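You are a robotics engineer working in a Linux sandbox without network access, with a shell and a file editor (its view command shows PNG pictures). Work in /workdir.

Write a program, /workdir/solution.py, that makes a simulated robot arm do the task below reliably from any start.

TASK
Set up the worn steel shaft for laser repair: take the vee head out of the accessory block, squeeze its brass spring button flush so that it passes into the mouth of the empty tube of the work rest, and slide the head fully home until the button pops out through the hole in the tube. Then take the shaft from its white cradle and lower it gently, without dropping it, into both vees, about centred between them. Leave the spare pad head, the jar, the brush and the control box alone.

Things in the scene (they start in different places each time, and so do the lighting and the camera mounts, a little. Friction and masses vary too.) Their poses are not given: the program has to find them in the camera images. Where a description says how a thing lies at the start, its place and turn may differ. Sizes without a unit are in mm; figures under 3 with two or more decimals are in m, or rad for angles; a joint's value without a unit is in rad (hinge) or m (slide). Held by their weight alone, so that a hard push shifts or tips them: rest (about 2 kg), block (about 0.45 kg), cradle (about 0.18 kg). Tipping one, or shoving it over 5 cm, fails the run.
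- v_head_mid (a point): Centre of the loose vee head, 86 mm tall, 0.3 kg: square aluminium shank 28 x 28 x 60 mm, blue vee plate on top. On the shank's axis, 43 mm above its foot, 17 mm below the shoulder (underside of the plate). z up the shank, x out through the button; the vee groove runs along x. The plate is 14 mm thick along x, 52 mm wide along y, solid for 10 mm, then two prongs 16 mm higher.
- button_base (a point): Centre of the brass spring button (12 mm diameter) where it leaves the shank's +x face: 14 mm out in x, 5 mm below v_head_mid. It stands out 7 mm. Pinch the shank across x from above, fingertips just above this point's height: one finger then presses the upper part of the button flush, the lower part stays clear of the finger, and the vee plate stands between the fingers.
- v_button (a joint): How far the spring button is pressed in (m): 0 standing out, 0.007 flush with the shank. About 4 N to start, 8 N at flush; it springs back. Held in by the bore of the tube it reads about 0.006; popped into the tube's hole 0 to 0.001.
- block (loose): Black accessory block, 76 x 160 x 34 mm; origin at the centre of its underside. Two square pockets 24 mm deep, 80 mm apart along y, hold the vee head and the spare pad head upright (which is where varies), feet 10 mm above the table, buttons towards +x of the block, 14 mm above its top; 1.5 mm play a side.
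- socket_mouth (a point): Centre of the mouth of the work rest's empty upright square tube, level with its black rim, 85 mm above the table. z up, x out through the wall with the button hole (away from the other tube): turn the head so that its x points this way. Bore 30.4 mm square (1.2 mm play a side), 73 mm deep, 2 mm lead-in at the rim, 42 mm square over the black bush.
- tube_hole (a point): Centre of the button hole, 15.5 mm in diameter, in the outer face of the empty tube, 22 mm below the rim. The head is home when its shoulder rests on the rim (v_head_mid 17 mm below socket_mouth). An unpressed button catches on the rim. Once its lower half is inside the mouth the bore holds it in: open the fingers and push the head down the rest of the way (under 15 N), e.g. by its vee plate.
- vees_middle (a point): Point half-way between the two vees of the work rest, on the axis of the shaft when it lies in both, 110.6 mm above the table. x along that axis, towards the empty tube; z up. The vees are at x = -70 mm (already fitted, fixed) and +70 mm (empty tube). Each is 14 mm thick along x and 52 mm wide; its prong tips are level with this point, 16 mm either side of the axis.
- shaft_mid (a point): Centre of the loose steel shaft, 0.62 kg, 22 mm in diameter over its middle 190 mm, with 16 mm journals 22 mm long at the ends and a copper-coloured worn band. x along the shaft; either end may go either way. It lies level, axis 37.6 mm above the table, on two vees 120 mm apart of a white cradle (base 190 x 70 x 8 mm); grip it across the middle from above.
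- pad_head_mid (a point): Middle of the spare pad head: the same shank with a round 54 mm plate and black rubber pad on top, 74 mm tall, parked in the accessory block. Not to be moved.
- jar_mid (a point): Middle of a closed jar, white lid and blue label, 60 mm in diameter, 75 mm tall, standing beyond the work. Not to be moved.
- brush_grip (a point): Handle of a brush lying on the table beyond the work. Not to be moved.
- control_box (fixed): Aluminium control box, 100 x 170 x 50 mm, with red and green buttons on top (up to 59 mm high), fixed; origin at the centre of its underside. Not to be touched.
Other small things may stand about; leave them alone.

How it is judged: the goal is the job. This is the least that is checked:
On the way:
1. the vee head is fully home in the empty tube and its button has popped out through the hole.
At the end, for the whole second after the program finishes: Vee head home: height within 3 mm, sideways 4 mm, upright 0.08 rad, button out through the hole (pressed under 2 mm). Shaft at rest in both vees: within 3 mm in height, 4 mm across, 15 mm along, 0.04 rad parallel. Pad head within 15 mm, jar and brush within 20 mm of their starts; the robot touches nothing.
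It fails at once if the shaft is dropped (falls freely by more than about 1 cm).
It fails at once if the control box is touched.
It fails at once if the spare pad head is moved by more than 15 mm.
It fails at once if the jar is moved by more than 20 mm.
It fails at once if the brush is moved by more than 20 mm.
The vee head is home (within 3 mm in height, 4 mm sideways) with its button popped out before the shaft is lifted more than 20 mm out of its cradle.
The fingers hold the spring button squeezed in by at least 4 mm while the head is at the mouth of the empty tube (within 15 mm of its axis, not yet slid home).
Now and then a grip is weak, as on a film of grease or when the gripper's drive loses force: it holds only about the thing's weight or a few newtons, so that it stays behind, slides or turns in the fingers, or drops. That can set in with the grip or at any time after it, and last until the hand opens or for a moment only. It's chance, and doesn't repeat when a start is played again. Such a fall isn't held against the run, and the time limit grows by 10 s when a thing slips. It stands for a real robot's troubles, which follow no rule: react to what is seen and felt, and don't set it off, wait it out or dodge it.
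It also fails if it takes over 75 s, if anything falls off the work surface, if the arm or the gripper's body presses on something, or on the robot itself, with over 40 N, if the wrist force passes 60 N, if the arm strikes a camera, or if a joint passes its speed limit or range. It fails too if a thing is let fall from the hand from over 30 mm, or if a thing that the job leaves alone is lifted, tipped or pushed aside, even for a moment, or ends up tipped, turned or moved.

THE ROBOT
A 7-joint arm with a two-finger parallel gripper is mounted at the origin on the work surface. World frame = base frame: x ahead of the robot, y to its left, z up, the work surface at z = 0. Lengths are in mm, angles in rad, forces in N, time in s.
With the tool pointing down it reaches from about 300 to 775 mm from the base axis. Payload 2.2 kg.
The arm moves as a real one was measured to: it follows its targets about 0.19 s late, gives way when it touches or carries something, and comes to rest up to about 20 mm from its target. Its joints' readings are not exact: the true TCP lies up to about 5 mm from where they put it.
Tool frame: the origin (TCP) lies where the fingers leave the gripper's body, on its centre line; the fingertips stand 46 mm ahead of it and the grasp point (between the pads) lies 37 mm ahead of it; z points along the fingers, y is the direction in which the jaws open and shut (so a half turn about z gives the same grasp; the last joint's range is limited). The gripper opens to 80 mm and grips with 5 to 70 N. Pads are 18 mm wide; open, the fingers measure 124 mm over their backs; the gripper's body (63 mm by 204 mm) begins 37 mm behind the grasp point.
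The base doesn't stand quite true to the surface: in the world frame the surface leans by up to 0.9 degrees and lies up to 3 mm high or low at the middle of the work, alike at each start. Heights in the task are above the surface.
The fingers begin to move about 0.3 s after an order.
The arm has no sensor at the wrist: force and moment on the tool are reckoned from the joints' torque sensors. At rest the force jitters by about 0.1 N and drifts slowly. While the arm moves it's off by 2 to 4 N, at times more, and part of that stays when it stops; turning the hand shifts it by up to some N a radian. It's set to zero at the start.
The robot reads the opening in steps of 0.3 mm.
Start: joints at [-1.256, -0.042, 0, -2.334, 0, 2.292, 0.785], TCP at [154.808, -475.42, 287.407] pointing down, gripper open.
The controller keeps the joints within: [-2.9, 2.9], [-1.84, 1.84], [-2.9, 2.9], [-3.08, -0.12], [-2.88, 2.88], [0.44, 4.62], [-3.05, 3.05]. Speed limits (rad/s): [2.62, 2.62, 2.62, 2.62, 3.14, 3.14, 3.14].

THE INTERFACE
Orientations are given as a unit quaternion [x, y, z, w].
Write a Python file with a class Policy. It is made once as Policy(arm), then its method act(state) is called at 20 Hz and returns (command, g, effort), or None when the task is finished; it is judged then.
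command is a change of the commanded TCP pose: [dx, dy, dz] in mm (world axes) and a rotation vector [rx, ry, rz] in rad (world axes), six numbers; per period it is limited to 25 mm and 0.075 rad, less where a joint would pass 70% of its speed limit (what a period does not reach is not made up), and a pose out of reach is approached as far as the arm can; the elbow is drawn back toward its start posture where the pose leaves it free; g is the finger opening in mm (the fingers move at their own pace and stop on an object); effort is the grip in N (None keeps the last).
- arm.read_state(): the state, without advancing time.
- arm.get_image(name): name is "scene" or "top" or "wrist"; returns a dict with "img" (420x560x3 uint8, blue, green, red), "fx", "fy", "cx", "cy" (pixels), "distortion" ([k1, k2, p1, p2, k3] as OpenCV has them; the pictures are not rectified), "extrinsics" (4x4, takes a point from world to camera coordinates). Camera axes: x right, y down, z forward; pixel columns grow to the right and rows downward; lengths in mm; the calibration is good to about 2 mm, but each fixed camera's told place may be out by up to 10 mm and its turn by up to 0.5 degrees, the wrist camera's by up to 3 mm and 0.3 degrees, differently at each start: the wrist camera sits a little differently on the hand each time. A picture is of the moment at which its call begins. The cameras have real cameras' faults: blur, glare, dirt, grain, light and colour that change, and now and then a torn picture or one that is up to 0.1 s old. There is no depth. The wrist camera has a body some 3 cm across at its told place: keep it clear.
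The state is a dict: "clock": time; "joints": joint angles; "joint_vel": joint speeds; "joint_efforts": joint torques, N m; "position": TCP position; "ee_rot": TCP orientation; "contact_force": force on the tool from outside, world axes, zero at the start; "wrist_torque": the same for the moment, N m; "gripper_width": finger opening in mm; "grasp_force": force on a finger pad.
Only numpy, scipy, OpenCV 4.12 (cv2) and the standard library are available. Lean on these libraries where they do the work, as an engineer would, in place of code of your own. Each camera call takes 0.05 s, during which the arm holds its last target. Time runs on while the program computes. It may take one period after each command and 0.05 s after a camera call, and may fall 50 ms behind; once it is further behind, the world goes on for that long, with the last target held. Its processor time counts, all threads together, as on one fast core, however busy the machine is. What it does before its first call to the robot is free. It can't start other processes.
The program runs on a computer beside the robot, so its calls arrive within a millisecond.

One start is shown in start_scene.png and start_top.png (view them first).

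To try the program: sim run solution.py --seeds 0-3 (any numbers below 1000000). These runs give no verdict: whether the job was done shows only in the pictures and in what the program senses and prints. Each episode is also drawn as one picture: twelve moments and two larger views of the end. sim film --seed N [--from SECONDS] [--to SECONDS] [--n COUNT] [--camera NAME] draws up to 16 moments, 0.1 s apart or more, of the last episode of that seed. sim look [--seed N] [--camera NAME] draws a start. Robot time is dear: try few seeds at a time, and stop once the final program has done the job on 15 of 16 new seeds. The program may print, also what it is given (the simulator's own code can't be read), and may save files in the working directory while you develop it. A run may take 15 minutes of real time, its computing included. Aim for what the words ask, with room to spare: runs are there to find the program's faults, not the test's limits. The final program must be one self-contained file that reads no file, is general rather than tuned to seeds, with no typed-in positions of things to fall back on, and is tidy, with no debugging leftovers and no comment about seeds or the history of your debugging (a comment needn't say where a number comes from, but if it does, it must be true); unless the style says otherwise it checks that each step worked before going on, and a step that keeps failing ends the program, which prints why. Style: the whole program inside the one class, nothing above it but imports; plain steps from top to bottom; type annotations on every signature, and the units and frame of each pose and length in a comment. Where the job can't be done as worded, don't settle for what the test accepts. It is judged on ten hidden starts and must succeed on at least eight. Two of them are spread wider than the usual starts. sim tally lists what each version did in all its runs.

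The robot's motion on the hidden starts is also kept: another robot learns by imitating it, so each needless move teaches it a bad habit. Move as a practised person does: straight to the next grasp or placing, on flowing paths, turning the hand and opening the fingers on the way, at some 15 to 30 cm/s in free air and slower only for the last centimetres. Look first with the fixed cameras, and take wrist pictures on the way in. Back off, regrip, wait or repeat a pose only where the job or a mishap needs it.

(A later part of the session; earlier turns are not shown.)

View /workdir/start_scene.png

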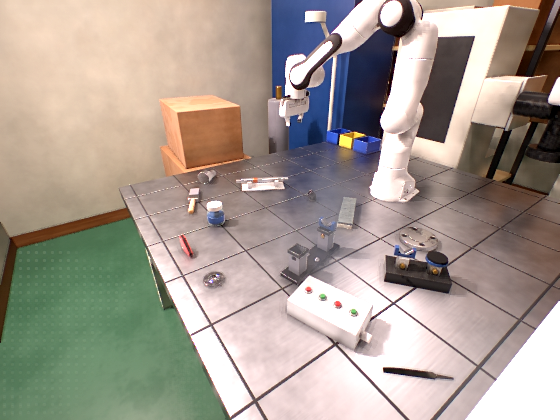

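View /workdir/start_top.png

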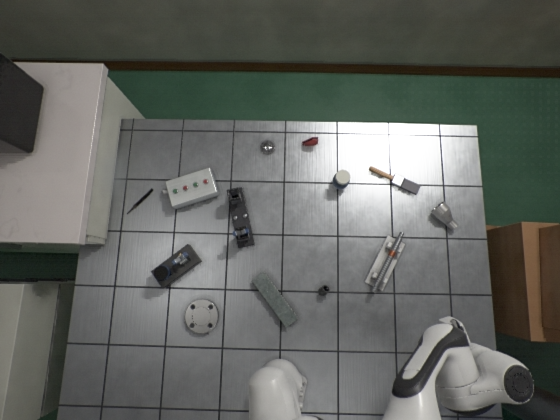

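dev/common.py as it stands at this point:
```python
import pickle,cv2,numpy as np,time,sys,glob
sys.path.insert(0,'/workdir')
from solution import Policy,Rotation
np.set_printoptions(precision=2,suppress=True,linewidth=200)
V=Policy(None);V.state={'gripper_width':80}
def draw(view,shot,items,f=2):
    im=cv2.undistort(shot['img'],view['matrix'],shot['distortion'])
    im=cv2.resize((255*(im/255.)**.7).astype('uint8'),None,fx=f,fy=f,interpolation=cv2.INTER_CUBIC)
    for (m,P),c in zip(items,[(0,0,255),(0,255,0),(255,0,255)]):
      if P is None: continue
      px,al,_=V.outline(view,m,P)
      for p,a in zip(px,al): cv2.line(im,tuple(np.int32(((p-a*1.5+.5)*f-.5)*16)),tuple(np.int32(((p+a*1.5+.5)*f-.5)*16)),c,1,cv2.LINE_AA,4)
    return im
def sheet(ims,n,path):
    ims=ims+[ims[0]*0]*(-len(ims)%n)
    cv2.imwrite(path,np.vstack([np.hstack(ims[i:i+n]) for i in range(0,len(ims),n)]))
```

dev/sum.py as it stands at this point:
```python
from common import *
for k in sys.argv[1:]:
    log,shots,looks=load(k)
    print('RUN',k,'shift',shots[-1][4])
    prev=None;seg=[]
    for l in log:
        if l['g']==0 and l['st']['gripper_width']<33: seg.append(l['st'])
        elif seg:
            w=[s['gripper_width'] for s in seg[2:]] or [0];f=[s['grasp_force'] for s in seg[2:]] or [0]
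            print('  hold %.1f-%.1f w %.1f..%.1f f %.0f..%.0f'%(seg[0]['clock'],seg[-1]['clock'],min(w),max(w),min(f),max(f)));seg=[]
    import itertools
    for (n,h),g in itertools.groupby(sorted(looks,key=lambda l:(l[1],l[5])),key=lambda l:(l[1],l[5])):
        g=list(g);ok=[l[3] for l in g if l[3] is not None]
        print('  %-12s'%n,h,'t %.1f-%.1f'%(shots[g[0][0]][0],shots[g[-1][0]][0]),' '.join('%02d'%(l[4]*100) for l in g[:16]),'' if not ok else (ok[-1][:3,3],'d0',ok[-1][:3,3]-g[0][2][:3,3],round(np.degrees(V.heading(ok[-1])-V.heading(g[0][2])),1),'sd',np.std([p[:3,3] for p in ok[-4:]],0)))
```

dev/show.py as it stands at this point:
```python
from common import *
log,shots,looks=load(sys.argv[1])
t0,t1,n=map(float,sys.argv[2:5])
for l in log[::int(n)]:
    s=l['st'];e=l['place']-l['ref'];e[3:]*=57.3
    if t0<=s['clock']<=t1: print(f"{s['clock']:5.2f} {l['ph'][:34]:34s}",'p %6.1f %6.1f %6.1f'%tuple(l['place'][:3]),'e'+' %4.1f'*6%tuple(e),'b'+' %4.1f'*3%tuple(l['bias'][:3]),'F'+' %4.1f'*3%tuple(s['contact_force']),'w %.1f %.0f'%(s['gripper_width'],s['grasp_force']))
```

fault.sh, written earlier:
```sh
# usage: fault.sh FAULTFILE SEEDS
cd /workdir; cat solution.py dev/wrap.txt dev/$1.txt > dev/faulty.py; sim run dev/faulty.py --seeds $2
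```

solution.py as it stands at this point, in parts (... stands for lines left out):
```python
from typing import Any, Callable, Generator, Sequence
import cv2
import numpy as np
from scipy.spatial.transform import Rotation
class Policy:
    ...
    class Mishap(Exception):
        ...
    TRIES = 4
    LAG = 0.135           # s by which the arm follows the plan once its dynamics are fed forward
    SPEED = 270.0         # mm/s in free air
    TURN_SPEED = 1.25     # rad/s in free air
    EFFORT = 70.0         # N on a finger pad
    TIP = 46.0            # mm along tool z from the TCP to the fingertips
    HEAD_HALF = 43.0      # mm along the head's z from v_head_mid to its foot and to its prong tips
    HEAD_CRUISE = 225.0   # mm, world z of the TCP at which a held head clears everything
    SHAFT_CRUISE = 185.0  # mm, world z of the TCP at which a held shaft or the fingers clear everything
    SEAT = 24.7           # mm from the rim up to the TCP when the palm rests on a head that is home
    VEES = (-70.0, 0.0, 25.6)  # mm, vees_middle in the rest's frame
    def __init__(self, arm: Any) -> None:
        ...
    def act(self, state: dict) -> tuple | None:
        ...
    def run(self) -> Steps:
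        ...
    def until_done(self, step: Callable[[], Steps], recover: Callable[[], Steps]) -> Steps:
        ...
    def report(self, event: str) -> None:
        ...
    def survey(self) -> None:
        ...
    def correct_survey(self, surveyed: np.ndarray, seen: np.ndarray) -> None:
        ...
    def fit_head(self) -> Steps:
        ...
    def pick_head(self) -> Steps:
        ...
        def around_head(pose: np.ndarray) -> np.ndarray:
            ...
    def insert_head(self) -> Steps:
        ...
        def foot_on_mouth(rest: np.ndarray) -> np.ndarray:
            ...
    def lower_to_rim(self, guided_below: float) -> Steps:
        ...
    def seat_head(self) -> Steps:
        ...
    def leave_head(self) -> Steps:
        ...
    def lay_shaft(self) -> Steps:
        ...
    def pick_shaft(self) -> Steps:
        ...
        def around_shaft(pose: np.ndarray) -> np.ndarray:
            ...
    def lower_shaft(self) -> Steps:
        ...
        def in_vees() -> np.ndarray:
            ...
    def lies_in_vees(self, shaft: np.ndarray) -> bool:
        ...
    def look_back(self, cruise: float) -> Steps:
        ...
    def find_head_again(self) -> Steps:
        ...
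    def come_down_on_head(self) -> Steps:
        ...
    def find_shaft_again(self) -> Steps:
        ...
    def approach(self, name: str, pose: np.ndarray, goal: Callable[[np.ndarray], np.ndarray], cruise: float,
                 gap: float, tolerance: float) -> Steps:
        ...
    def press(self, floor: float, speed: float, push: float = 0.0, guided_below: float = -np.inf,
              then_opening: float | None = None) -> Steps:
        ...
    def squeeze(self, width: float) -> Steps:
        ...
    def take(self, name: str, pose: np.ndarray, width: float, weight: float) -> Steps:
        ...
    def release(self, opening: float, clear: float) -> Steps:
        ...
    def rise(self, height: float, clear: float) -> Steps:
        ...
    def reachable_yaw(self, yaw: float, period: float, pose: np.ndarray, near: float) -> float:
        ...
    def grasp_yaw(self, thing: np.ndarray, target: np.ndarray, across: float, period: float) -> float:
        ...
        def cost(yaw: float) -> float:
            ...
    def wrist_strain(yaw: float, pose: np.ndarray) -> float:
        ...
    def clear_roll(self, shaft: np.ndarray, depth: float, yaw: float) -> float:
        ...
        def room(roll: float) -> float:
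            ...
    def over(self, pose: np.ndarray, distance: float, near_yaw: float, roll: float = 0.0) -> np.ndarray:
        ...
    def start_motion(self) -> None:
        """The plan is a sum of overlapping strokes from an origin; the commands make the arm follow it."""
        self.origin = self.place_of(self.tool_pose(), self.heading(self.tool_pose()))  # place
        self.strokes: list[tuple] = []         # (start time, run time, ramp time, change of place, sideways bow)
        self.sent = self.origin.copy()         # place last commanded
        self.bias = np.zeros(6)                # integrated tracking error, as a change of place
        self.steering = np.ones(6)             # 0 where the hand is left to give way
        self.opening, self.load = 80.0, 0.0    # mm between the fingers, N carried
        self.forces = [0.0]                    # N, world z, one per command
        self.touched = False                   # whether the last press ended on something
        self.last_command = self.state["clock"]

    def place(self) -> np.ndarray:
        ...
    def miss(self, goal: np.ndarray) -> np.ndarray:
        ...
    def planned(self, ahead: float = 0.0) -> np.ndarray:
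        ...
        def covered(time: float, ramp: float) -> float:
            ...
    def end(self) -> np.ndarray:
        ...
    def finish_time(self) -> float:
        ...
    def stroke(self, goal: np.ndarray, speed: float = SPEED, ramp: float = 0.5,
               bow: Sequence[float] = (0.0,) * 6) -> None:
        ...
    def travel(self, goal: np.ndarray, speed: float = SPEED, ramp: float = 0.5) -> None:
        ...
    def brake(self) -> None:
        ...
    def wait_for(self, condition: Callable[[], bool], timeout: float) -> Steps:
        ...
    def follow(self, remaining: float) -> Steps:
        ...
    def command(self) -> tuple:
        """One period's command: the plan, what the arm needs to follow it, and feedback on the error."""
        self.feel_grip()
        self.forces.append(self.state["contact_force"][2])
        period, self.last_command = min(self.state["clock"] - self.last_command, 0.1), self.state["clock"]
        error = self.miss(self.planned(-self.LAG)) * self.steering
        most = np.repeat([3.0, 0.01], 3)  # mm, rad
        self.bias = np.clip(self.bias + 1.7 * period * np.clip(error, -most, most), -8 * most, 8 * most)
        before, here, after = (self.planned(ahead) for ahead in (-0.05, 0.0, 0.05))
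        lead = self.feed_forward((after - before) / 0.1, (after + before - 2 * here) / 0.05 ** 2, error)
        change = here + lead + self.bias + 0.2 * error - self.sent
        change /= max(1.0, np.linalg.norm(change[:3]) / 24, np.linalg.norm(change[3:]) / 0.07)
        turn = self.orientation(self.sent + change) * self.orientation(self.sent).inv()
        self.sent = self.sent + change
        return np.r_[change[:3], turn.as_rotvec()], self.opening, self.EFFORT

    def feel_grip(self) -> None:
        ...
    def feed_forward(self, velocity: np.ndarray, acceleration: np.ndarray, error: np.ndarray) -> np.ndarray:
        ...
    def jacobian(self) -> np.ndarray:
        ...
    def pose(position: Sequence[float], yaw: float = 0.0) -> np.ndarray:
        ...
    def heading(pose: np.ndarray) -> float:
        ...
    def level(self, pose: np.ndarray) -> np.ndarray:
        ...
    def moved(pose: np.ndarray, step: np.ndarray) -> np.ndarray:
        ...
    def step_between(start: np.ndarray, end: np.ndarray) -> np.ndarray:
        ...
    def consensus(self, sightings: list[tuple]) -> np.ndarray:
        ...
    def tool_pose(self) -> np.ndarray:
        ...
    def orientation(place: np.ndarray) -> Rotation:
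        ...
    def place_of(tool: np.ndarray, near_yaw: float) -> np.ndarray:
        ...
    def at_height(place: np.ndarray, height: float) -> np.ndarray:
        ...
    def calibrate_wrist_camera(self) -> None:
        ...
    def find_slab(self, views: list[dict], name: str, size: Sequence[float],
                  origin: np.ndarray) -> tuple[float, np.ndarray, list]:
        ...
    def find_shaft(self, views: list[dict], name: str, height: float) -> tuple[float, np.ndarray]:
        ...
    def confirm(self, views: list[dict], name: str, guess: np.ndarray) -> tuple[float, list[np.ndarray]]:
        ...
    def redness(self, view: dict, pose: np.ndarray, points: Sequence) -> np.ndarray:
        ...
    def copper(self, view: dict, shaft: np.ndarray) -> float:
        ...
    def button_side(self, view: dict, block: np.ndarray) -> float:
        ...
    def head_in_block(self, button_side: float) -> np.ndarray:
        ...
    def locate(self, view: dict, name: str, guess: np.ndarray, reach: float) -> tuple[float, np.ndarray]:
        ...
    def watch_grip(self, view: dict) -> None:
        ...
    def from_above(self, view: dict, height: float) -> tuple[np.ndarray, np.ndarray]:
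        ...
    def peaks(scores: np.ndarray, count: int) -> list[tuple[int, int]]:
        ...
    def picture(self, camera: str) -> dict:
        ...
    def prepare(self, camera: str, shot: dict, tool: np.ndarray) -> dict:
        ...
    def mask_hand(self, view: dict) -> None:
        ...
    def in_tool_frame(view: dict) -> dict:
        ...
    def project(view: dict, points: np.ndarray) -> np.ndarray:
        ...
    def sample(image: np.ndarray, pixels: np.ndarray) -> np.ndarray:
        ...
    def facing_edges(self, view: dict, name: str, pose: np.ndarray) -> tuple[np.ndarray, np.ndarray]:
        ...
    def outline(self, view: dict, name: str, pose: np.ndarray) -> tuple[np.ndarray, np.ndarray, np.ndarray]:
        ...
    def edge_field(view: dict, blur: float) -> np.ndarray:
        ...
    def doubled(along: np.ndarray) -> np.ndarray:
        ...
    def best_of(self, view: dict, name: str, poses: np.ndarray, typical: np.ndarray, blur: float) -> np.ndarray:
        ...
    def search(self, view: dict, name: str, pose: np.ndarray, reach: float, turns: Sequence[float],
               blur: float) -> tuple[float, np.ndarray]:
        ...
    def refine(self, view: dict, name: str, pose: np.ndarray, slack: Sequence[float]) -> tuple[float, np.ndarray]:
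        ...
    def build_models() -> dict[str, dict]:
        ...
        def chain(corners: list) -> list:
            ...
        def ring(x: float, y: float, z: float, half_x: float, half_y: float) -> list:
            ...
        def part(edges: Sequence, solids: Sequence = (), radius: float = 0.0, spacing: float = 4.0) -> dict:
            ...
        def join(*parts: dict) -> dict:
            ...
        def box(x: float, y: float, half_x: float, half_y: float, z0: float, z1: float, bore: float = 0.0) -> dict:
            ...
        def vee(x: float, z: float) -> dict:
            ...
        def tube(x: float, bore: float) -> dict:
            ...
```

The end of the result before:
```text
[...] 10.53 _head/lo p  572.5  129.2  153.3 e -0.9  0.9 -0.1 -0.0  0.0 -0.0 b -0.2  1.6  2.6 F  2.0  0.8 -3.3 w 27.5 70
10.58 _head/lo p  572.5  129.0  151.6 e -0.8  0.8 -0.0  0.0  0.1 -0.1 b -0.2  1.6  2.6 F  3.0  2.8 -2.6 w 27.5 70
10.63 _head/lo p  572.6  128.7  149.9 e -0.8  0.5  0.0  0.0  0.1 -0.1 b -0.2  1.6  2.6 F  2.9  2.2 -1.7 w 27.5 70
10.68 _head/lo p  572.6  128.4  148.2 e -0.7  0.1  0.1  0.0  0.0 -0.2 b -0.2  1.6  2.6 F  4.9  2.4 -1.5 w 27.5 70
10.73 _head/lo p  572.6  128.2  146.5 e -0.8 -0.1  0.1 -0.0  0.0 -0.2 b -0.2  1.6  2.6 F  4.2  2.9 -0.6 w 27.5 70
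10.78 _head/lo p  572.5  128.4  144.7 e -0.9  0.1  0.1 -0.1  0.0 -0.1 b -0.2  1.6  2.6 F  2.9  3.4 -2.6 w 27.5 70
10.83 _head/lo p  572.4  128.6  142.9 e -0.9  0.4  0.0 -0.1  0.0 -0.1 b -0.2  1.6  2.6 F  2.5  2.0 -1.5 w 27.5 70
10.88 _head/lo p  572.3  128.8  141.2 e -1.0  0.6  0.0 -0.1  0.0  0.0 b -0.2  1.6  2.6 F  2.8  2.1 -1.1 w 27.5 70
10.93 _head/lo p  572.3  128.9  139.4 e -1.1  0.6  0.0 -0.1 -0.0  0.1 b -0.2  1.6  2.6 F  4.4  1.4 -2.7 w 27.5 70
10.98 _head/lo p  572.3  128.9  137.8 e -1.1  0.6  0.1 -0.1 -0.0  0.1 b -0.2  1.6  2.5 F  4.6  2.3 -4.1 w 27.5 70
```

```bash
cd /workdir && cat dev/plant.py; cat dev/ctl2.py
```

```text
import numpy as np
from kin import *
class Plant:
    def __init__(s,X,q,fs=1):
        P=np.exp(X[:29]);s.Kq,s.Kx,s.Dq,s.Dx,s.fc=P[:7],P[[7,7,7,8,8,8]],P[9:16],P[[16,16,16,17,17,17]],P[18:25]*fs
        s.delay,s.filt,s.arm=P[25:28];s.eps=max(P[28],2e-4);s.t0=X[29:];s.q=q.copy();s.v=q*0;s.f=q.copy();s.qd=q.copy();s.t=0;s.hist=[(-1,q.copy())];s.load=0
        T,J=fk(q);s.p=T[:3,3]*1000;s.r=R.from_matrix(T[:3,:3])
    def state(s):
        T,J=fk(s.q);return dict(clock=s.t,joints=s.q.copy(),joint_vel=s.v.copy(),position=T[:3,3]*1000,ee_rot=R.from_matrix(T[:3,:3]).as_quat(),contact_force=np.zeros(3),gripper_width=80,grasp_force=0)
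    def step(s,c=None):
        if c is not None:
            s.p=s.p+c[:3];s.r=R.from_rotvec(c[3:])*s.r;s.qd=ik(s.qd,s.p,s.r,.033);s.hist=s.hist[-5:]+[(s.t,s.qd)]
        T,J=fk(s.q);M=mass(s.q)+s.arm*np.eye(7);dt=.01;Dm=J.T*s.Dx@J+np.diag(s.Dq);K=J.T*s.Kx@J+np.diag(s.Kq)
        for k in range(5):
            u=[h for t,h in s.hist if t<=s.t-s.delay-.005][-1];s.f=s.f+(u-s.f)*(1-np.exp(-dt/s.filt))
            rhs=M@s.v/dt+K@(s.f-s.q)+s.t0-J[2]*s.load
            for it in range(3): s.v=np.linalg.solve(M/dt+Dm+np.diag(s.fc/(abs(s.v)+s.eps)),rhs)
            s.q=s.q+s.v*dt;s.t+=dt
from common import *
from plant import *
X=np.load('data/dynC.npy');XB=np.load('data/dyn.npy');P=np.exp(X)
class C(Policy):
    G=dict(L=.11,kp=.2,ki=2,ke=3,v0=.006,fs=.85,m=1,null=0,old=0,fade=1e9,d=1,most=3)
    def __init__(s): s.opening=s.effort=0
    def command(s):
        G=s.G;now=s.state['clock'];q=s.state['joints'];S=np.r_[[1000.]*3,1,1,1];P=np.exp(XB if G['old'] else X)
        error=s.miss(s.reference(now-G['L']))
        a,b,c=(s.reference(now+d) for d in (-.05,0,.05));sp=np.linalg.norm((c-a)[:3])/.1
        most=np.r_[[G['most']]*3,.01,.01,.01]
        s.bias=s.bias+G['ki']/(1+(sp/G['fade'])**2)*min(now-s.last_command,.1)*np.clip(error,-most,most);s.last_command=now
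        J=s.jacobian();Ji=np.linalg.pinv(J)
        v=Ji@((c-a)/.1/S);acc=Ji@((a+c-2*b)/.05**2/S)
        N=np.eye(7)-Ji@J
        drift=-.5*q[2]*N[2] if G['null']==1 else N@s.state['joint_vel'] if G['null']==2 else 0
        want=v+drift+G['ke']*Ji@(error/S)
        M=np.diag([0.55, 0.75, 0.1, 0, 0.03, 0.03, 0.03]) + 4.0 * J[:3].T @ J[:3]
        tau=G['d']*(np.diag(P[9:16])+J.T*P[[16,16,16,17,17,17]]@J)@v+G['m']*M@acc+G['fs']*P[18:25]*np.tanh(want/G['v0'])-X[29:]*[0,1,0,1,0,1,0]+J[2]*s.load
        off=J@np.linalg.solve(np.diag(P[:7])+J.T*P[[7,7,7,8,8,8]]@J,tau)*S
        change=b+off+s.bias+G['kp']*error-s.sent
        change /= max(1.0, np.linalg.norm(change[:3]) / 24, np.linalg.norm(change[3:]) / 0.073)
        turn = s.orientation(s.sent + change) * s.orientation(s.sent).inv()
        s.sent = s.sent + change
        return np.r_[change[:3], turn.as_rotvec()]
def trial(G,seed):
    rg=np.random.default_rng(seed)
    pl=Plant((X,X,XB)[seed%3],Q0,rg.uniform(.85,1.15,7));c=C();c.G=C.G|G
    for i in range(10):pl.step()
    c.state=pl.state();c.start_motion();c.sent=c.place_of(fk(Q0)[0]*[1,1,1,1000],c.sent[5]);E={k:[] for k in range(5)}
    def go(T,cam=False,rec=0):
        t=pl.t+T
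        while pl.t<t:
            if cam: pl.step()
            c.state=pl.state();u=c.command();pl.step(u)
            E[rec].append(c.miss(c.reference(c.state['clock']-c.G['L']))[:3])
    for k,(p,z) in enumerate((((rg.uniform(380,600),rg.uniform(-400,200)),110),((rg.uniform(520,700),rg.uniform(-100,150)),183))):
        g=np.r_[p,225,0,0,rg.uniform(-1.4,-.8)];c.stroke(g);go(c.finish_time()-pl.t-.35);g[2]=(225+z)/2+10;c.stroke(g,120,.4);go(.1,True)
        g=g+np.r_[rg.normal(0,7,2),0,0,0,rg.normal(0,.03)];c.stroke(g,ramp=.25);go(.2,True);g[2]=z;c.stroke(g,130,.4);go(.2,True)
        g=g+np.r_[rg.normal(0,.4,2),0,0,0,0];c.stroke(g,ramp=.15);go((225-z)/260+.0,True)
        go(.2,True,1)
        if seed%2: go(1.2,True,2)
        g=g-[0,0,30,0,0,0];c.stroke(g,30,.2);go(.2,False,1);go(.5,False,3);go(1.1,False,1)
        pl.load=c.load=3;c.stroke(np.r_[c.end()[:2],225,c.end()[3:]],220,.45);go(.45,False,4)
    f=lambda k,i:np.sqrt((np.array(E[k])[:,i]**2).sum(1).mean()) if E[k] else np.nan
    return f(0,[0,1,2]),f(1,[0,1]),f(1,[2]),f(2,[0,1]),f(3,[0,1]),np.hypot(*np.array(E[3])[:,:2].T).max(),f(4,[0,1])
def ev(G): return np.nanmean([trial(G,s) for s in range(12)],0)
if __name__=='__main__':
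    from multiprocessing import Pool
    Gs=eval(sys.argv[1]);print('travel, near xy, near z, dwell, entry, entry max, lift')
    for G,r in zip(Gs,Pool(4).map(ev,Gs)): print(r,G)
```

```bash
cd /workdir && export OMP_NUM_THREADS=1 OPENBLAS_NUM_THREADS=1; cat > dev/ctl3.py <<'E'
from common import *
from plant import *
X=np.load('data/dynC.npy');XB=np.load('data/dyn.npy')
class C(Policy):
    G=dict(tau=0,ke=3,kp=.2,ki=1.7,pp=0)
    def __init__(s): s.holding=''
    def command(s):
        G=s.G
        period, s.last_command = min(s.state["clock"] - s.last_command, 0.1), s.state["clock"]
        error = s.miss(s.planned(-s.LAG)) * s.steering
        rate=(error-getattr(s,'e0',error))/max(period,.05); s.e0=error
        most = np.repeat([3.0, 0.01], 3)
        s.bias = np.clip(s.bias + G['ki'] * period * np.clip(error, -most, most), -8 * most, 8 * most)
        before, here, after = (s.planned(a) for a in (-0.05, 0.0, 0.05))
        pe=error+G['tau']*rate
        lead = s.feed_forward((after - before) / 0.1, (after + before - 2 * here) / 0.05 ** 2, pe*G['ke']/3)
        change = here + lead + s.bias + G['kp'] * (pe if G['pp'] else error) - s.sent
        change /= max(1.0, np.linalg.norm(change[:3]) / 24, np.linalg.norm(change[3:]) / 0.07)
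        turn = s.orientation(s.sent + change) * s.orientation(s.sent).inv()
        s.sent = s.sent + change
        return np.r_[change[:3], turn.as_rotvec()]
def trial(G,seed):
    rg=np.random.default_rng(seed)
    pl=Plant((X,X,XB)[seed%3],Q0,rg.uniform(.75,1.1,7));c=C();c.G=C.G|G
    for i in range(10):pl.step()
    def st():
        s=pl.state();s['position']=s['position']+rg.normal(0,.03,3);c.state=s
    st();c.start_motion();c.sent=c.place_of(fk(Q0)[0]*[1,1,1,1000],c.sent[5]);E={k:[] for k in range(5)};ent=[]
    def go(T,cam=False,rec=0):
        t=pl.t+T
        while pl.t<t:
            if cam: pl.step()
            st();pl.step(c.command());E[rec].append(c.miss(c.planned(-c.LAG))[:3])
    for k,(p,z) in enumerate((((rg.uniform(380,600),rg.uniform(-400,-200)),110),((rg.uniform(520,700),rg.uniform(-100,180)),183))):
        g=np.r_[p,225,0,0,rg.uniform(-1.4,-.8)];c.stroke(g);go(c.finish_time()-pl.t-.35);g[2]=min(225,z+55);c.stroke(g,120,.4);go(.2,True)
        g=g+np.r_[rg.normal(0,4,2),0,0,0,rg.normal(0,.02)];c.stroke(g,ramp=.25);go(.1,True);g[2]=z;c.stroke(g,130,.35);go(.2,True)
        g=g+np.r_[rg.normal(0,.4,2),0,0,0,0];c.stroke(g,ramp=.15)
        for i in range(40):
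            m=abs(c.miss(g))
            if m[2]<10 and max(m[:2])<1.2: break
            go(.1,True,2)
        ent.append(i*.1)
        g=g-[0,0,45,0,0,0];c.stroke(g,35,.2);go(.35,False,1);go(.25,False,3);go(.9,False,1)
        ent.append(np.hypot(*np.array(E[3])[-5:,:2].T).max())
        pl.load=c.load=3;c.stroke(np.r_[c.end()[:2],225,c.end()[3:]],200,.45);go(.45,False,4)
    f=lambda k,i:np.sqrt((np.array(E[k])[:,i]**2).sum(1).mean())
    return f(0,[0,1,2]),f(1,[0,1]),f(1,[2]),f(4,[0,1]),ent[2],ent[1],ent[3]
def ev(G):
    r=np.array([trial(G,s) for s in range(24)]);return np.r_[r.mean(0),r[:,5:].max(0)]
if __name__=='__main__':
    from multiprocessing import Pool
    Gs=eval(sys.argv[1]);print('travel, near xy, near z, lift, gate wait, grasp, entry, grasp max, entry max')
    for G,r in zip(Gs,Pool(4).map(ev,Gs)): print(r,G)
E
time python3 dev/ctl3.py "[{},dict(tau=.1),dict(tau=.2),dict(tau=.3),dict(ke=1.5),dict(ke=1.5,tau=.2),dict(tau=.2,pp=1),dict(tau=.2,pp=1,kp=.5),dict(ke=.7),dict(tau=.2,pp=1,kp=.5,ke=1.5),dict(tau=.2,ki=1.1),dict(tau=.15,pp=1,kp=.8,ke=1.5)]"
```

```text
travel, near xy, near z, lift, gate wait, grasp, entry, grasp max, entry max
[2.65 0.5  1.07 0.69 0.23 0.85 0.64 1.36 1.52] {}
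[2.62 0.5  1.05 0.69 0.23 0.76 0.51 1.19 1.19] {'tau': 0.1}
[2.59 0.53 1.02 0.7  0.23 0.67 0.47 1.23 0.75] {'tau': 0.2}
[2.57 0.53 1.   0.81 0.23 0.71 0.59 1.21 0.99] {'tau': 0.3}
[2.68 0.53 1.06 0.7  0.24 1.09 0.54 1.37 1.13] {'ke': 1.5}
[2.63 0.55 1.04 0.71 0.23 0.9  0.5  1.35 1.04] {'ke': 1.5, 'tau': 0.2}
[2.4  0.54 1.   0.67 0.21 0.71 0.48 1.12 0.79] {'tau': 0.2, 'pp': 1}
[2.06 0.7  0.75 0.76 0.4  0.97 0.73 1.86 2.19] {'tau': 0.2, 'pp': 1, 'kp': 0.5}
[2.7  0.6  1.06 0.77 0.24 1.21 0.79 1.53 1.21] {'ke': 0.7}
[2.04 0.58 0.86 0.58 0.22 1.01 0.55 1.7  0.82] {'tau': 0.2, 'pp': 1, 'kp': 0.5, 'ke': 1.5}
[2.64 0.54 1.01 0.72 0.25 0.58 0.59 0.93 0.99] {'tau': 0.2, 'ki': 1.1}
[2.08 1.22 0.84 0.71 0.55 1.63 1.33 6.63 3.19] {'tau': 0.15, 'pp': 1, 'kp': 0.8, 'ke': 1.5}

real	1m8.708s
user	4m4.269s
sys	0m0.324s
```

```bash
cd /workdir && cp solution.py dev/v6.py && python3 - <<'E'
s=open('solution.py').read()
def rep(a,b):
    global s
    assert s.count(a)==1,(s.count(a),a)
    s=s.replace(a,b)
rep('''        self.steering = np.ones(6) ''','''        self.last_error = np.zeros(6)          # tracking error at the last command, as a change of place
        self.steering = np.ones(6) ''')
rep('''        most = np.repeat([3.0, 0.01], 3)  # mm, rad
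''','''        coming_error = error + 0.17 * (error - self.last_error) / max(period, 0.05)  # when this command takes effect
        self.last_error = error
        most = np.repeat([3.0, 0.01], 3)  # mm, rad
''')
rep('''/ 0.05 ** 2, error)''','''/ 0.05 ** 2, coming_error)''')
open('solution.py','w').write(s)
E
cat > dev/f_flip.txt <<'E'

_B2 = Policy
class Policy(_B2):
    def grasp_yaw(s,thing,target,across,period):
        y=super().grasp_yaw(thing,target,across,period)
        if across==0.0: y=min((y+np.pi,y-np.pi),key=lambda o:s.wrist_strain(o,thing)+s.wrist_strain(o,target)); print('yaw',y)
        return y
    def reachable_yaw(s,yaw,period,pose,near):
        return super().reachable_yaw(yaw,period,pose,near)
E
export OMP_NUM_THREADS=1 OPENBLAS_NUM_THREADS=1; bash dev/fault.sh f_flip 107; python3 dev/sum.py 19; python3 dev/show.py 19 6.3 8.3 1 | cut -c1-6,33-
```

```text
seed 107: ran (26.4 s, 0.9 s of it while the program computed)
  peaks (forces smoothed over 0.04 s; joint_speed as a share of its limit): {'wrist_N': 17.22, 'joint_speed': 0.36}
  printed:
    /workdir/data/run_019.pkl
      press t 3.7 z-floor -0.1 z-rim 14.3 touched 0
      press t 8.0 z-floor 37.7 z-rim 85.7 touched 1
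    8.2 s: the foot caught on the rim.
      press t 11.6 z-floor 0.5 z-rim 48.5 touched 0
      press t 13.1 z-floor 21.7 z-rim 24.4 touched 1
    yaw 3.241592653589793
      press t 18.9 z-floor 0.2 z-rim -16.4 touched 0
    22.8 s: the shaft has slid 2 mm and turned 0.07 rad.
      press t 23.6 z-floor 12.2 z-rim 59.1 touched 1
    Done: the head is home and the shaft lies in both vees.
seed 107 drawn, picture: /workdir/pics/film_45_107.png
1 run
RUN 19 shift [-0.62 -0.88 -1.44]
  hold 4.0-11.2 w 27.5..27.5 f 70..70
  hold 19.2-23.6 w 20.8..20.8 f 70..70
  block        0 t 2.1-3.0 43 39 63 65 67 65 58 53 50 49 (array([ 422.14, -253.1 ,   57.61]), 'd0', array([5.94, 1.14, 4.61]), np.float64(-1.1), 'sd', array([0.07, 0.09, 0.38]))
  cradle       0 t 17.2-18.0 57 59 62 63 60 60 62 60 59 (array([418.63, 305.6 ,  36.86]), 'd0', array([-3.33, 11.65, -0.74]), np.float64(-0.1), 'sd', array([0.25, 0.19, 0.16]))
  fitted rest  0 t 13.4-13.4 58 (array([571.71, 130.3 ,  87.53]), 'd0', array([-0.13,  0.24, -0.  ]), np.float64(0.1), 'sd', array([0., 0., 0.]))
  head         1 t 6.3-9.9 51 51 51 50 51 50 49 48 51 54 53 54 52 53 (array([-0.31,  0.24, 42.49]), 'd0', array([0.01, 0.24, 0.01]), np.float64(-0.1), 'sd', array([0.01, 0.01, 0.  ]))
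  rest         0 t 6.5-9.9 38 44 52 55 57 52 59 63 69 65 66 68 (array([571.79, 130.08,  87.51]), 'd0', array([-2.27,  4.17,  2.51]), np.float64(-1.4), 'sd', array([0.06, 0.06, 0.09]))
  shaft        0 t 25.0-25.0 62 (array([513.57,  90.31, 113.05]), 'd0', array([-0.67,  0.02, -0.08]), np.float64(-0.5), 'sd', array([0., 0., 0.]))
  shaft        1 t 22.2-22.8 31 35 (array([ 0.81,  0.03, 31.4 ]), 'd0', array([ 0.34,  0.03, -1.78]), np.float64(-360.0), 'sd', array([0.17, 0.02, 0.89]))
 6.35 _head/ap p  559.3   87.6  224.0 e  0.0 -0.5 -1.0 -0.0  0.1  0.0 b -0.2 -0.8  0.3 F  3.8  2.3 -4.5 w 27.5 70
 6.45 _head/ap p  566.2  105.9  223.9 e -0.9 -1.7 -1.1  0.0  0.2 -0.1 b -0.0 -0.6  0.5 F  4.0  2.7 -3.5 w 27.5 70
 6.55 _head/ap p  570.4  116.5  223.9 e -1.5 -3.3 -1.1 -0.1  0.2 -0.1 b  0.3 -0.0  0.7 F  4.0  0.8 -4.2 w 27.5 70
 6.65 _head/ap p  572.6  121.6  224.1 e -1.3 -3.4 -0.9 -0.1  0.1 -0.2 b  0.5  0.5  0.9 F  4.4  2.8 -3.6 w 27.5 70
 6.75 _head/ap p  573.1  123.8  224.1 e -0.7 -2.5 -0.7 -0.1  0.0 -0.2 b  0.6  0.9  1.0 F  2.7  1.7 -2.1 w 27.5 70
 6.85 _head/ap p  572.5  125.9  221.5 e -0.5 -1.6 -0.3 -0.1  0.1 -0.1 b  0.7  1.2  1.0 F  2.6  2.0 -1.3 w 27.5 70
 6.95 _head/ap p  572.0  128.2  214.0 e -0.4 -0.5  0.4 -0.1  0.2 -0.2 b  0.8  1.3  1.0 F  4.7  2.1 -2.0 w 27.5 70
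 7.05 _head/ap p  571.8  129.9  202.9 e -0.4  0.6  0.9 -0.1  0.1 -0.2 b  0.9  1.2  0.8 F  1.7  2.1 -2.9 w 27.5 70
 7.21 _head/lo p  571.5  130.6  186.9 e -0.7  1.2  0.4 -0.1  0.0 -0.1 b  1.1  1.0  0.7 F  3.6  2.3 -3.0 w 27.5 70
 7.32 _head/lo p  571.9  130.0  182.3 e -0.3  0.6 -0.4 -0.1 -0.1 -0.0 b  1.1  1.0  0.8 F  3.5  3.2 -2.1 w 27.5 70
 7.37 _head/lo p  572.1  129.6  181.7 e -0.2  0.1 -0.7 -0.1 -0.2 -0.1 b  1.1  1.0  0.9 F  2.7  3.2 -3.0 w 27.5 70
 7.42 _head/lo p  572.1  129.3  181.5 e -0.1 -0.1 -0.7 -0.1 -0.2 -0.1 b  1.1  1.0  0.9 F  3.6  2.1 -2.3 w 27.5 70
 7.47 _head/lo p  572.0  129.1  180.9 e -0.3 -0.4 -0.5 -0.1 -0.1 -0.2 b  1.1  1.0  1.0 F  3.0  0.7 -1.8 w 27.5 70
 7.52 _head/lo p  571.8  128.9  179.5 e -0.4 -0.7 -0.3 -0.0 -0.0 -0.3 b  1.1  1.1  1.0 F  4.2  0.4 -3.8 w 27.5 70
 7.57 _head/lo p  571.9  128.6  177.7 e -0.4 -1.0 -0.3 -0.0  0.0 -0.3 b  1.2  1.2  1.0 F  2.6  1.6 -3.4 w 27.5 70
 7.62 _head/lo p  572.1  128.1  175.7 e -0.2 -1.4 -0.6 -0.1 -0.0 -0.4 b  1.2  1.3  1.1 F  3.3  1.8 -3.1 w 27.5 70
 7.67 _head/lo p  572.3  127.8  173.6 e -0.0 -1.7 -0.9 -0.1 -0.0 -0.3 b  1.2  1.5  1.2 F  4.3  3.2 -3.2 w 27.5 70
 7.72 _head/lo p  572.7  128.1  172.8 e  0.4 -1.5  0.1 -0.2 -0.2 -0.3 b  1.1  1.6  1.1 F  3.6  1.8  4.6 w 27.5 70
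 7.77 _head/lo p  573.1  128.6  173.0 e  0.8 -1.0  2.0 -0.2 -0.3 -0.3 b  1.0  1.7  1.0 F  3.3  2.5  3.1 w 27.5 70
 7.82 _head/lo p  573.3  128.8  173.0 e  0.9 -0.7  3.8 -0.1 -0.4 -0.3 b  0.9  1.8  0.7 F  3.6  3.2  2.4 w 27.5 70
 7.87 _head/lo p  573.4  128.8  173.0 e  1.1 -0.7  5.5 -0.0 -0.4 -0.3 b  0.8  1.8  0.5 F  4.2  2.8  4.7 w 27.5 70
 7.92 _head/lo p  573.5  128.8  172.9 e  1.2 -0.8  7.1 -0.1 -0.4 -0.3 b  0.6  1.9  0.2 F  3.2  2.1  6.2 w 27.5 70
 7.97 _head/lo p  573.8  128.9  172.7 e  1.4 -0.6  8.7 -0.2 -0.5 -0.2 b  0.5  2.0 -0.0 F  2.6  2.1  8.8 w 27.5 70
 8.02 _head/lo p  574.0  129.3  172.5 e  1.7 -0.2  0.0 -0.3 -0.7 -0.2 b  0.2  2.0  0.8 F -0.3 -0.8 11.6 w 27.5 70
 8.07 _head/lo p  574.3  129.8  172.4 e  2.0  0.2 -0.1 -0.5 -0.8 -0.1 b -0.0  2.1  0.8 F -0.3 -1.1 14.5 w 27.5 70
 8.12 _head/lo p  574.3  129.9  172.5 e  2.0  0.4  0.0 -0.4 -0.9 -0.1 b -0.3  2.1  0.8 F  1.5 -2.0  7.6 w 27.5 70
 8.17 _head/lo p  574.4  129.8  173.2 e  2.1  0.3  0.7 -0.1 -0.8 -0.2 b -0.5  2.1  0.8 F  3.4  0.2  0.7 w 27.5 70
 8.22 _head/ri p  573.9  129.9  173.8 e  0.0  0.0  0.0  0.0  0.0  0.0 b -0.5  2.1  0.8 F  3.6  2.7 -3.4 w 27.5 70
 8.27 _head/ri p  573.0  129.8  174.4 e -0.8 -0.1  0.6  0.1  0.3  0.1 b -0.4  2.1  0.7 F  3.2  3.4 -2.2 w 27.5 70
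```

```bash
cd /workdir && export OMP_NUM_THREADS=1 OPENBLAS_NUM_THREADS=1; python3 dev/show.py 19 9.6 13.2 2 | cut -c1-6,33-; cat dev/looks.py; python3 dev/looks.py 19 | grep -E "head|shaft"; python3 dev/looks.py 18 | grep -E "head"
```

```text
 9.72 _head/ap p  572.3  129.6  183.8 e -0.0 -0.0 -0.5  0.1 -0.0 -0.1 b  0.2  1.9  3.5 F  4.8  2.4 -5.2 w 27.5 70
 9.99 _head/lo p  572.1  129.8  183.4 e -0.2 -0.0 -0.5 -0.1 -0.0  0.0 b  0.3  1.9  3.6 F  4.3  2.4 -5.2 w 27.5 70
10.09 _head/lo p  571.9  130.7  183.3 e -0.4  0.9  0.1 -0.2 -0.0  0.1 b  0.3  1.8  3.7 F  4.5  2.3 -2.5 w 27.5 70
10.19 _head/lo p  571.6  130.8  181.8 e -0.7  0.9  1.4 -0.0  0.1  0.0 b  0.4  1.7  3.5 F  3.6  2.3 -3.0 w 27.5 70
10.29 _head/lo p  571.8  130.3  178.8 e -0.5  0.4  2.1 -0.0  0.1 -0.0 b  0.6  1.6  3.1 F  1.9  1.9 -2.8 w 27.5 70
10.39 _head/lo p  572.1  129.8  174.8 e -0.2 -0.0  1.7 -0.2  0.1 -0.1 b  0.6  1.6  2.8 F  4.3  1.7 -3.1 w 27.5 70
10.49 _head/lo p  572.0  130.2  170.5 e -0.2  0.3  0.9 -0.1  0.1 -0.1 b  0.7  1.6  2.6 F  3.8  3.0 -2.5 w 27.5 70
10.59 _head/lo p  572.0  130.2  166.4 e -0.2  0.4  0.3  0.0  0.1 -0.0 b  0.7  1.6  2.6 F  3.1  2.3 -2.3 w 27.5 70
10.69 _head/lo p  572.0  130.2  162.4 e -0.3  0.4 -0.2 -0.1  0.1  0.0 b  0.7  1.6  2.6 F  4.3  1.6 -0.3 w 27.5 70
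10.79 _head/lo p  571.9  131.1  158.8 e -0.4  1.2 -0.3 -0.2  0.1  0.1 b  0.7  1.6  2.7 F  2.8  3.4 -3.0 w 27.5 70
10.89 _head/lo p  572.0  131.1  155.5 e -0.3  1.2 -0.2  0.0  0.1  0.0 b  0.7  1.6  2.7 F  2.5  1.4 -2.4 w 27.5 70
10.99 _head/lo p  572.2  130.4  152.2 e -0.1  0.5  0.0 -0.1  0.0 -0.0 b  0.7  1.6  2.7 F  4.2  3.1 -2.9 w 27.5 70
11.09 _head/lo p  571.9  130.8  148.8 e -0.3  1.0  0.1 -0.2  0.0  0.0 b  0.7  1.6  2.7 F  3.8  2.8 -2.5 w 27.5 70
11.19 _head/lo p  571.9  131.0  145.3 e -0.4  1.1  0.2 -0.0  0.0 -0.0 b  0.7  1.6  2.6 F  3.4  3.2 -2.3 w 27.5 70
11.29 _head/lo p  571.9  130.7  141.8 e -0.4  0.8  0.1  0.0  0.0 -0.1 b  0.7  1.6  2.6 F  2.6  1.4 -4.3 w 27.5 70
11.39 _head/lo p  571.8  130.5  138.3 e -0.5  0.6  0.1 -0.2 -0.0 -0.0 b  0.7  1.6  2.6 F  4.8  1.9 -2.3 w 27.5 70
11.49 _head/lo p  571.8  130.8  136.2 e -0.5  0.9  0.4  0.0 -0.0 -0.0 b  0.7  1.6  2.5 F  3.6  1.0 -2.5 w 27.5 70
11.59 ead/rele p  571.8  130.8  136.0 e -0.5  1.0  0.5  0.2  0.0 -0.0 b  0.7  1.6  2.5 F  3.9  1.3  0.4 w 27.5 70
11.69 ead/rele p  572.0  130.4  136.1 e -0.2  0.6  0.5  0.0 -0.0 -0.0 b  0.7  1.6  2.4 F  4.7  3.2  2.4 w 34.0 0
11.79 ead/pres p  572.2  130.6  136.2 e -0.1  0.8  0.7 -0.0 -0.1  0.0 b  0.7  1.6  2.3 F  3.6  3.7  2.1 w 43.5 0
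11.89 ead/pres p  572.3  130.7  136.3 e -0.0  0.9  0.7  0.1 -0.0  0.0 b  0.7  1.6  2.1 F  2.9  1.2  0.9 w 53.2 0
11.99 ead/pres p  572.2  130.5  135.9 e -0.0  0.6  0.6  0.0 -0.0  0.0 b  0.7  1.6  2.0 F  2.3  2.0  1.4 w 59.1 0
12.09 ead/pres p  572.0  130.3  133.1 e -0.2  0.5  0.5 -0.1 -0.0  0.0 b  0.7  1.6  2.0 F  2.6  1.8  1.5 w 60.0 0
12.19 ead/pres p  571.9  130.5  128.9 e -0.4  0.6  0.8 -0.0 -0.0  0.0 b  0.7  1.6  1.8 F  3.8  2.9 -0.5 w 60.0 0
12.29 ead/pres p  571.8  130.6  124.5 e -0.5  0.7  0.9  0.0 -0.0  0.0 b  0.7  1.6  1.7 F  2.1  1.4  1.1 w 60.0 0
12.39 ead/pres p  571.9  130.2  119.9 e -0.4  0.4  0.8 -0.1 -0.1  0.0 b  0.7  1.6  1.5 F  2.8  1.5  0.3 w 60.0 0
12.49 ead/pres p  571.9  130.4  115.3 e -0.3  0.6  0.6 -0.1 -0.1  0.0 b  0.7  1.6  1.4 F  4.8  2.9  1.8 w 60.0 0
12.59 ead/pres p  572.5  130.9  112.4 e  0.2  1.0  2.2  0.1 -0.1  0.0 b  0.7  1.6  1.2 F  0.7  3.9  7.8 w 60.0 0
12.69 ead/pres p  572.8  131.1  112.4 e  0.5  1.3  6.8  0.0 -0.2  0.1 b  0.7  1.6  0.7 F -0.1  1.3  9.3 w 60.0 0
12.79 ead/pres p  573.1  131.5  112.2 e  0.8  1.7 11.1 -0.1 -0.4  0.1 b  0.7  1.6  0.2 F  1.1 -0.2 12.3 w 60.0 0
12.89 ead/pres p  573.5  131.7  112.0 e  1.2  1.8 15.4  0.0 -0.5  0.1 b  0.7  1.6 -0.4 F  0.4  1.9 13.8 w 60.0 0
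12.99 ead/pres p  573.8  131.8  112.0 e  1.5  1.9 19.7  0.1 -0.6  0.0 b  0.7  1.6 -0.9 F -2.3  2.2 14.7 w 60.0 0
13.09 ead/pres p  573.8  131.9  112.0 e  1.6  2.0 21.7  0.1 -0.7  0.0 b  0.7  1.6 -1.4 F -2.2  1.5 16.4 w 60.0 0
13.19 head/ris p  573.8  131.9  111.9 e -0.0  0.0 -0.0  0.0  0.0  0.0 b  0.7  1.6  2.3 F -2.5  1.7 18.2 w 60.0 0
from common import *
log,shots,looks=load(sys.argv[1])
for i,n,g,r,s,h in looks:
    t,c,shot,tool,sh=shots[i]
    print(i,f'{t:.2f}',n,'tcpz %.0f'%tool[2,3],'%.2f'%s,None if r is None else (r[:3,3],np.degrees(Rotation.from_matrix(r[:3,:3]).as_euler('ZYX')) if not h else np.degrees(Rotation.from_matrix(r[:3,:3]@np.round(r[:3,:3]).T).as_rotvec())))
ims=[]
for i in map(int,sys.argv[2:]):
    t,c,shot,tool,sh=shots[i];V.camera_shift=sh;v=V.prepare(c,shot,tool)
    ims.append(draw(v,shot,[(n,(tool@r if h else r) if r is not None else None) for j,n,g,r,s,h in looks if j==i],1.5))
if ims: sheet(ims,2,'pics/z.png')
13 6.35 head tcpz 224 0.52 (array([-0.32,  0.24, 42.48]), array([-0.03,  0.16, -0.05]))
14 6.45 head tcpz 224 0.51 (array([-0.29,  0.22, 42.49]), array([-0.03,  0.18, -0.06]))
15 6.55 head tcpz 224 0.51 (array([-0.28,  0.16, 42.48]), array([ 0.01,  0.16, -0.05]))
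16 6.65 head tcpz 224 0.51 (array([-0.3 ,  0.17, 42.48]), array([ 0.01,  0.15, -0.06]))
17 6.75 head tcpz 224 0.52 (array([-0.3 ,  0.2 , 42.48]), array([ 0.  ,  0.15, -0.06]))
18 6.85 head tcpz 223 0.50 (array([-0.3 ,  0.15, 42.47]), array([ 0.01,  0.14, -0.04]))
19 6.95 head tcpz 218 0.50 (array([-0.3 ,  0.16, 42.48]), array([ 0.01,  0.13, -0.05]))
20 7.05 head tcpz 209 0.49 (array([-0.28,  0.17, 42.48]), array([-0.  ,  0.16, -0.06]))
21 7.21 head tcpz 191 0.51 (array([-0.26,  0.23, 42.49]), array([-0.  ,  0.18, -0.06]))
22 9.32 head tcpz 183 0.54 (array([-0.31,  0.23, 42.48]), array([ 0.  ,  0.14, -0.05]))
23 9.47 head tcpz 183 0.53 (array([-0.3 ,  0.23, 42.48]), array([-0.01,  0.15, -0.05]))
24 9.57 head tcpz 184 0.54 (array([-0.31,  0.24, 42.49]), array([-0.01,  0.15, -0.05]))
25 9.72 head tcpz 184 0.53 (array([-0.32,  0.23, 42.48]), array([-0.01,  0.15, -0.05]))
26 9.88 head tcpz 184 0.53 (array([-0.31,  0.24, 42.49]), array([-0.01,  0.15, -0.05]))
37 22.24 shaft tcpz 185 0.32 (array([ 0.47,  0.  , 33.17]), array([ 0.,  0., -0.]))
38 22.79 shaft tcpz 172 0.35 (array([ 0.81,  0.03, 31.4 ]), array([-0.  , -3.93,  0.01]))
39 25.04 shaft tcpz 198 0.62 (array([513.57,  90.31, 113.05]), array([-145.83,    0.07,   -0.  ]))
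13 6.08 head tcpz 224 0.49 (array([-2.08,  0.23, 43.19]), array([-0.07,  0.29, -0.04]))
14 6.18 head tcpz 224 0.48 (array([-2.16,  0.22, 43.19]), array([-0.06,  0.33, -0.04]))
15 6.28 head tcpz 224 0.50 (array([-2.08,  0.18, 43.19]), array([-0.03,  0.31, -0.05]))
16 6.38 head tcpz 224 0.48 (array([-2.09,  0.12, 43.18]), array([-0.01,  0.31, -0.05]))
17 6.48 head tcpz 224 0.45 (array([-2.11,  0.15, 43.18]), array([-0.02,  0.23, -0.05]))
18 6.58 head tcpz 225 0.47 (array([-2.09,  0.15, 43.18]), array([-0.02,  0.24, -0.04]))
19 6.68 head tcpz 224 0.48 (array([-2.04,  0.15, 43.18]), array([-0.03,  0.2 , -0.04]))
20 6.78 head tcpz 219 0.48 (array([-2.09,  0.14, 43.18]), array([-0.02,  0.27, -0.05]))
21 6.88 head tcpz 209 0.44 (array([-2.  ,  0.12, 43.19]), array([-0.02,  0.18, -0.05]))
22 6.98 head tcpz 197 0.44 (array([-1.92,  0.18, 43.2 ]), array([-0.04,  0.18, -0.06]))
23 9.03 head tcpz 185 0.50 (array([-2.11,  0.23, 43.18]), array([-0.05,  0.32, -0.05]))
24 9.13 head tcpz 185 0.49 (array([-2.07,  0.22, 43.19]), array([-0.04,  0.22, -0.05]))
25 9.23 head tcpz 185 0.49 (array([-2.09,  0.2 , 43.19]), array([-0.05,  0.23, -0.05]))
26 9.33 head tcpz 185 0.50 (array([-2.09,  0.21, 43.19]), array([-0.05,  0.27, -0.05]))
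27 9.43 head tcpz 185 0.50 (array([-2.11,  0.24, 43.19]), array([-0.05,  0.3 , -0.05]))
```

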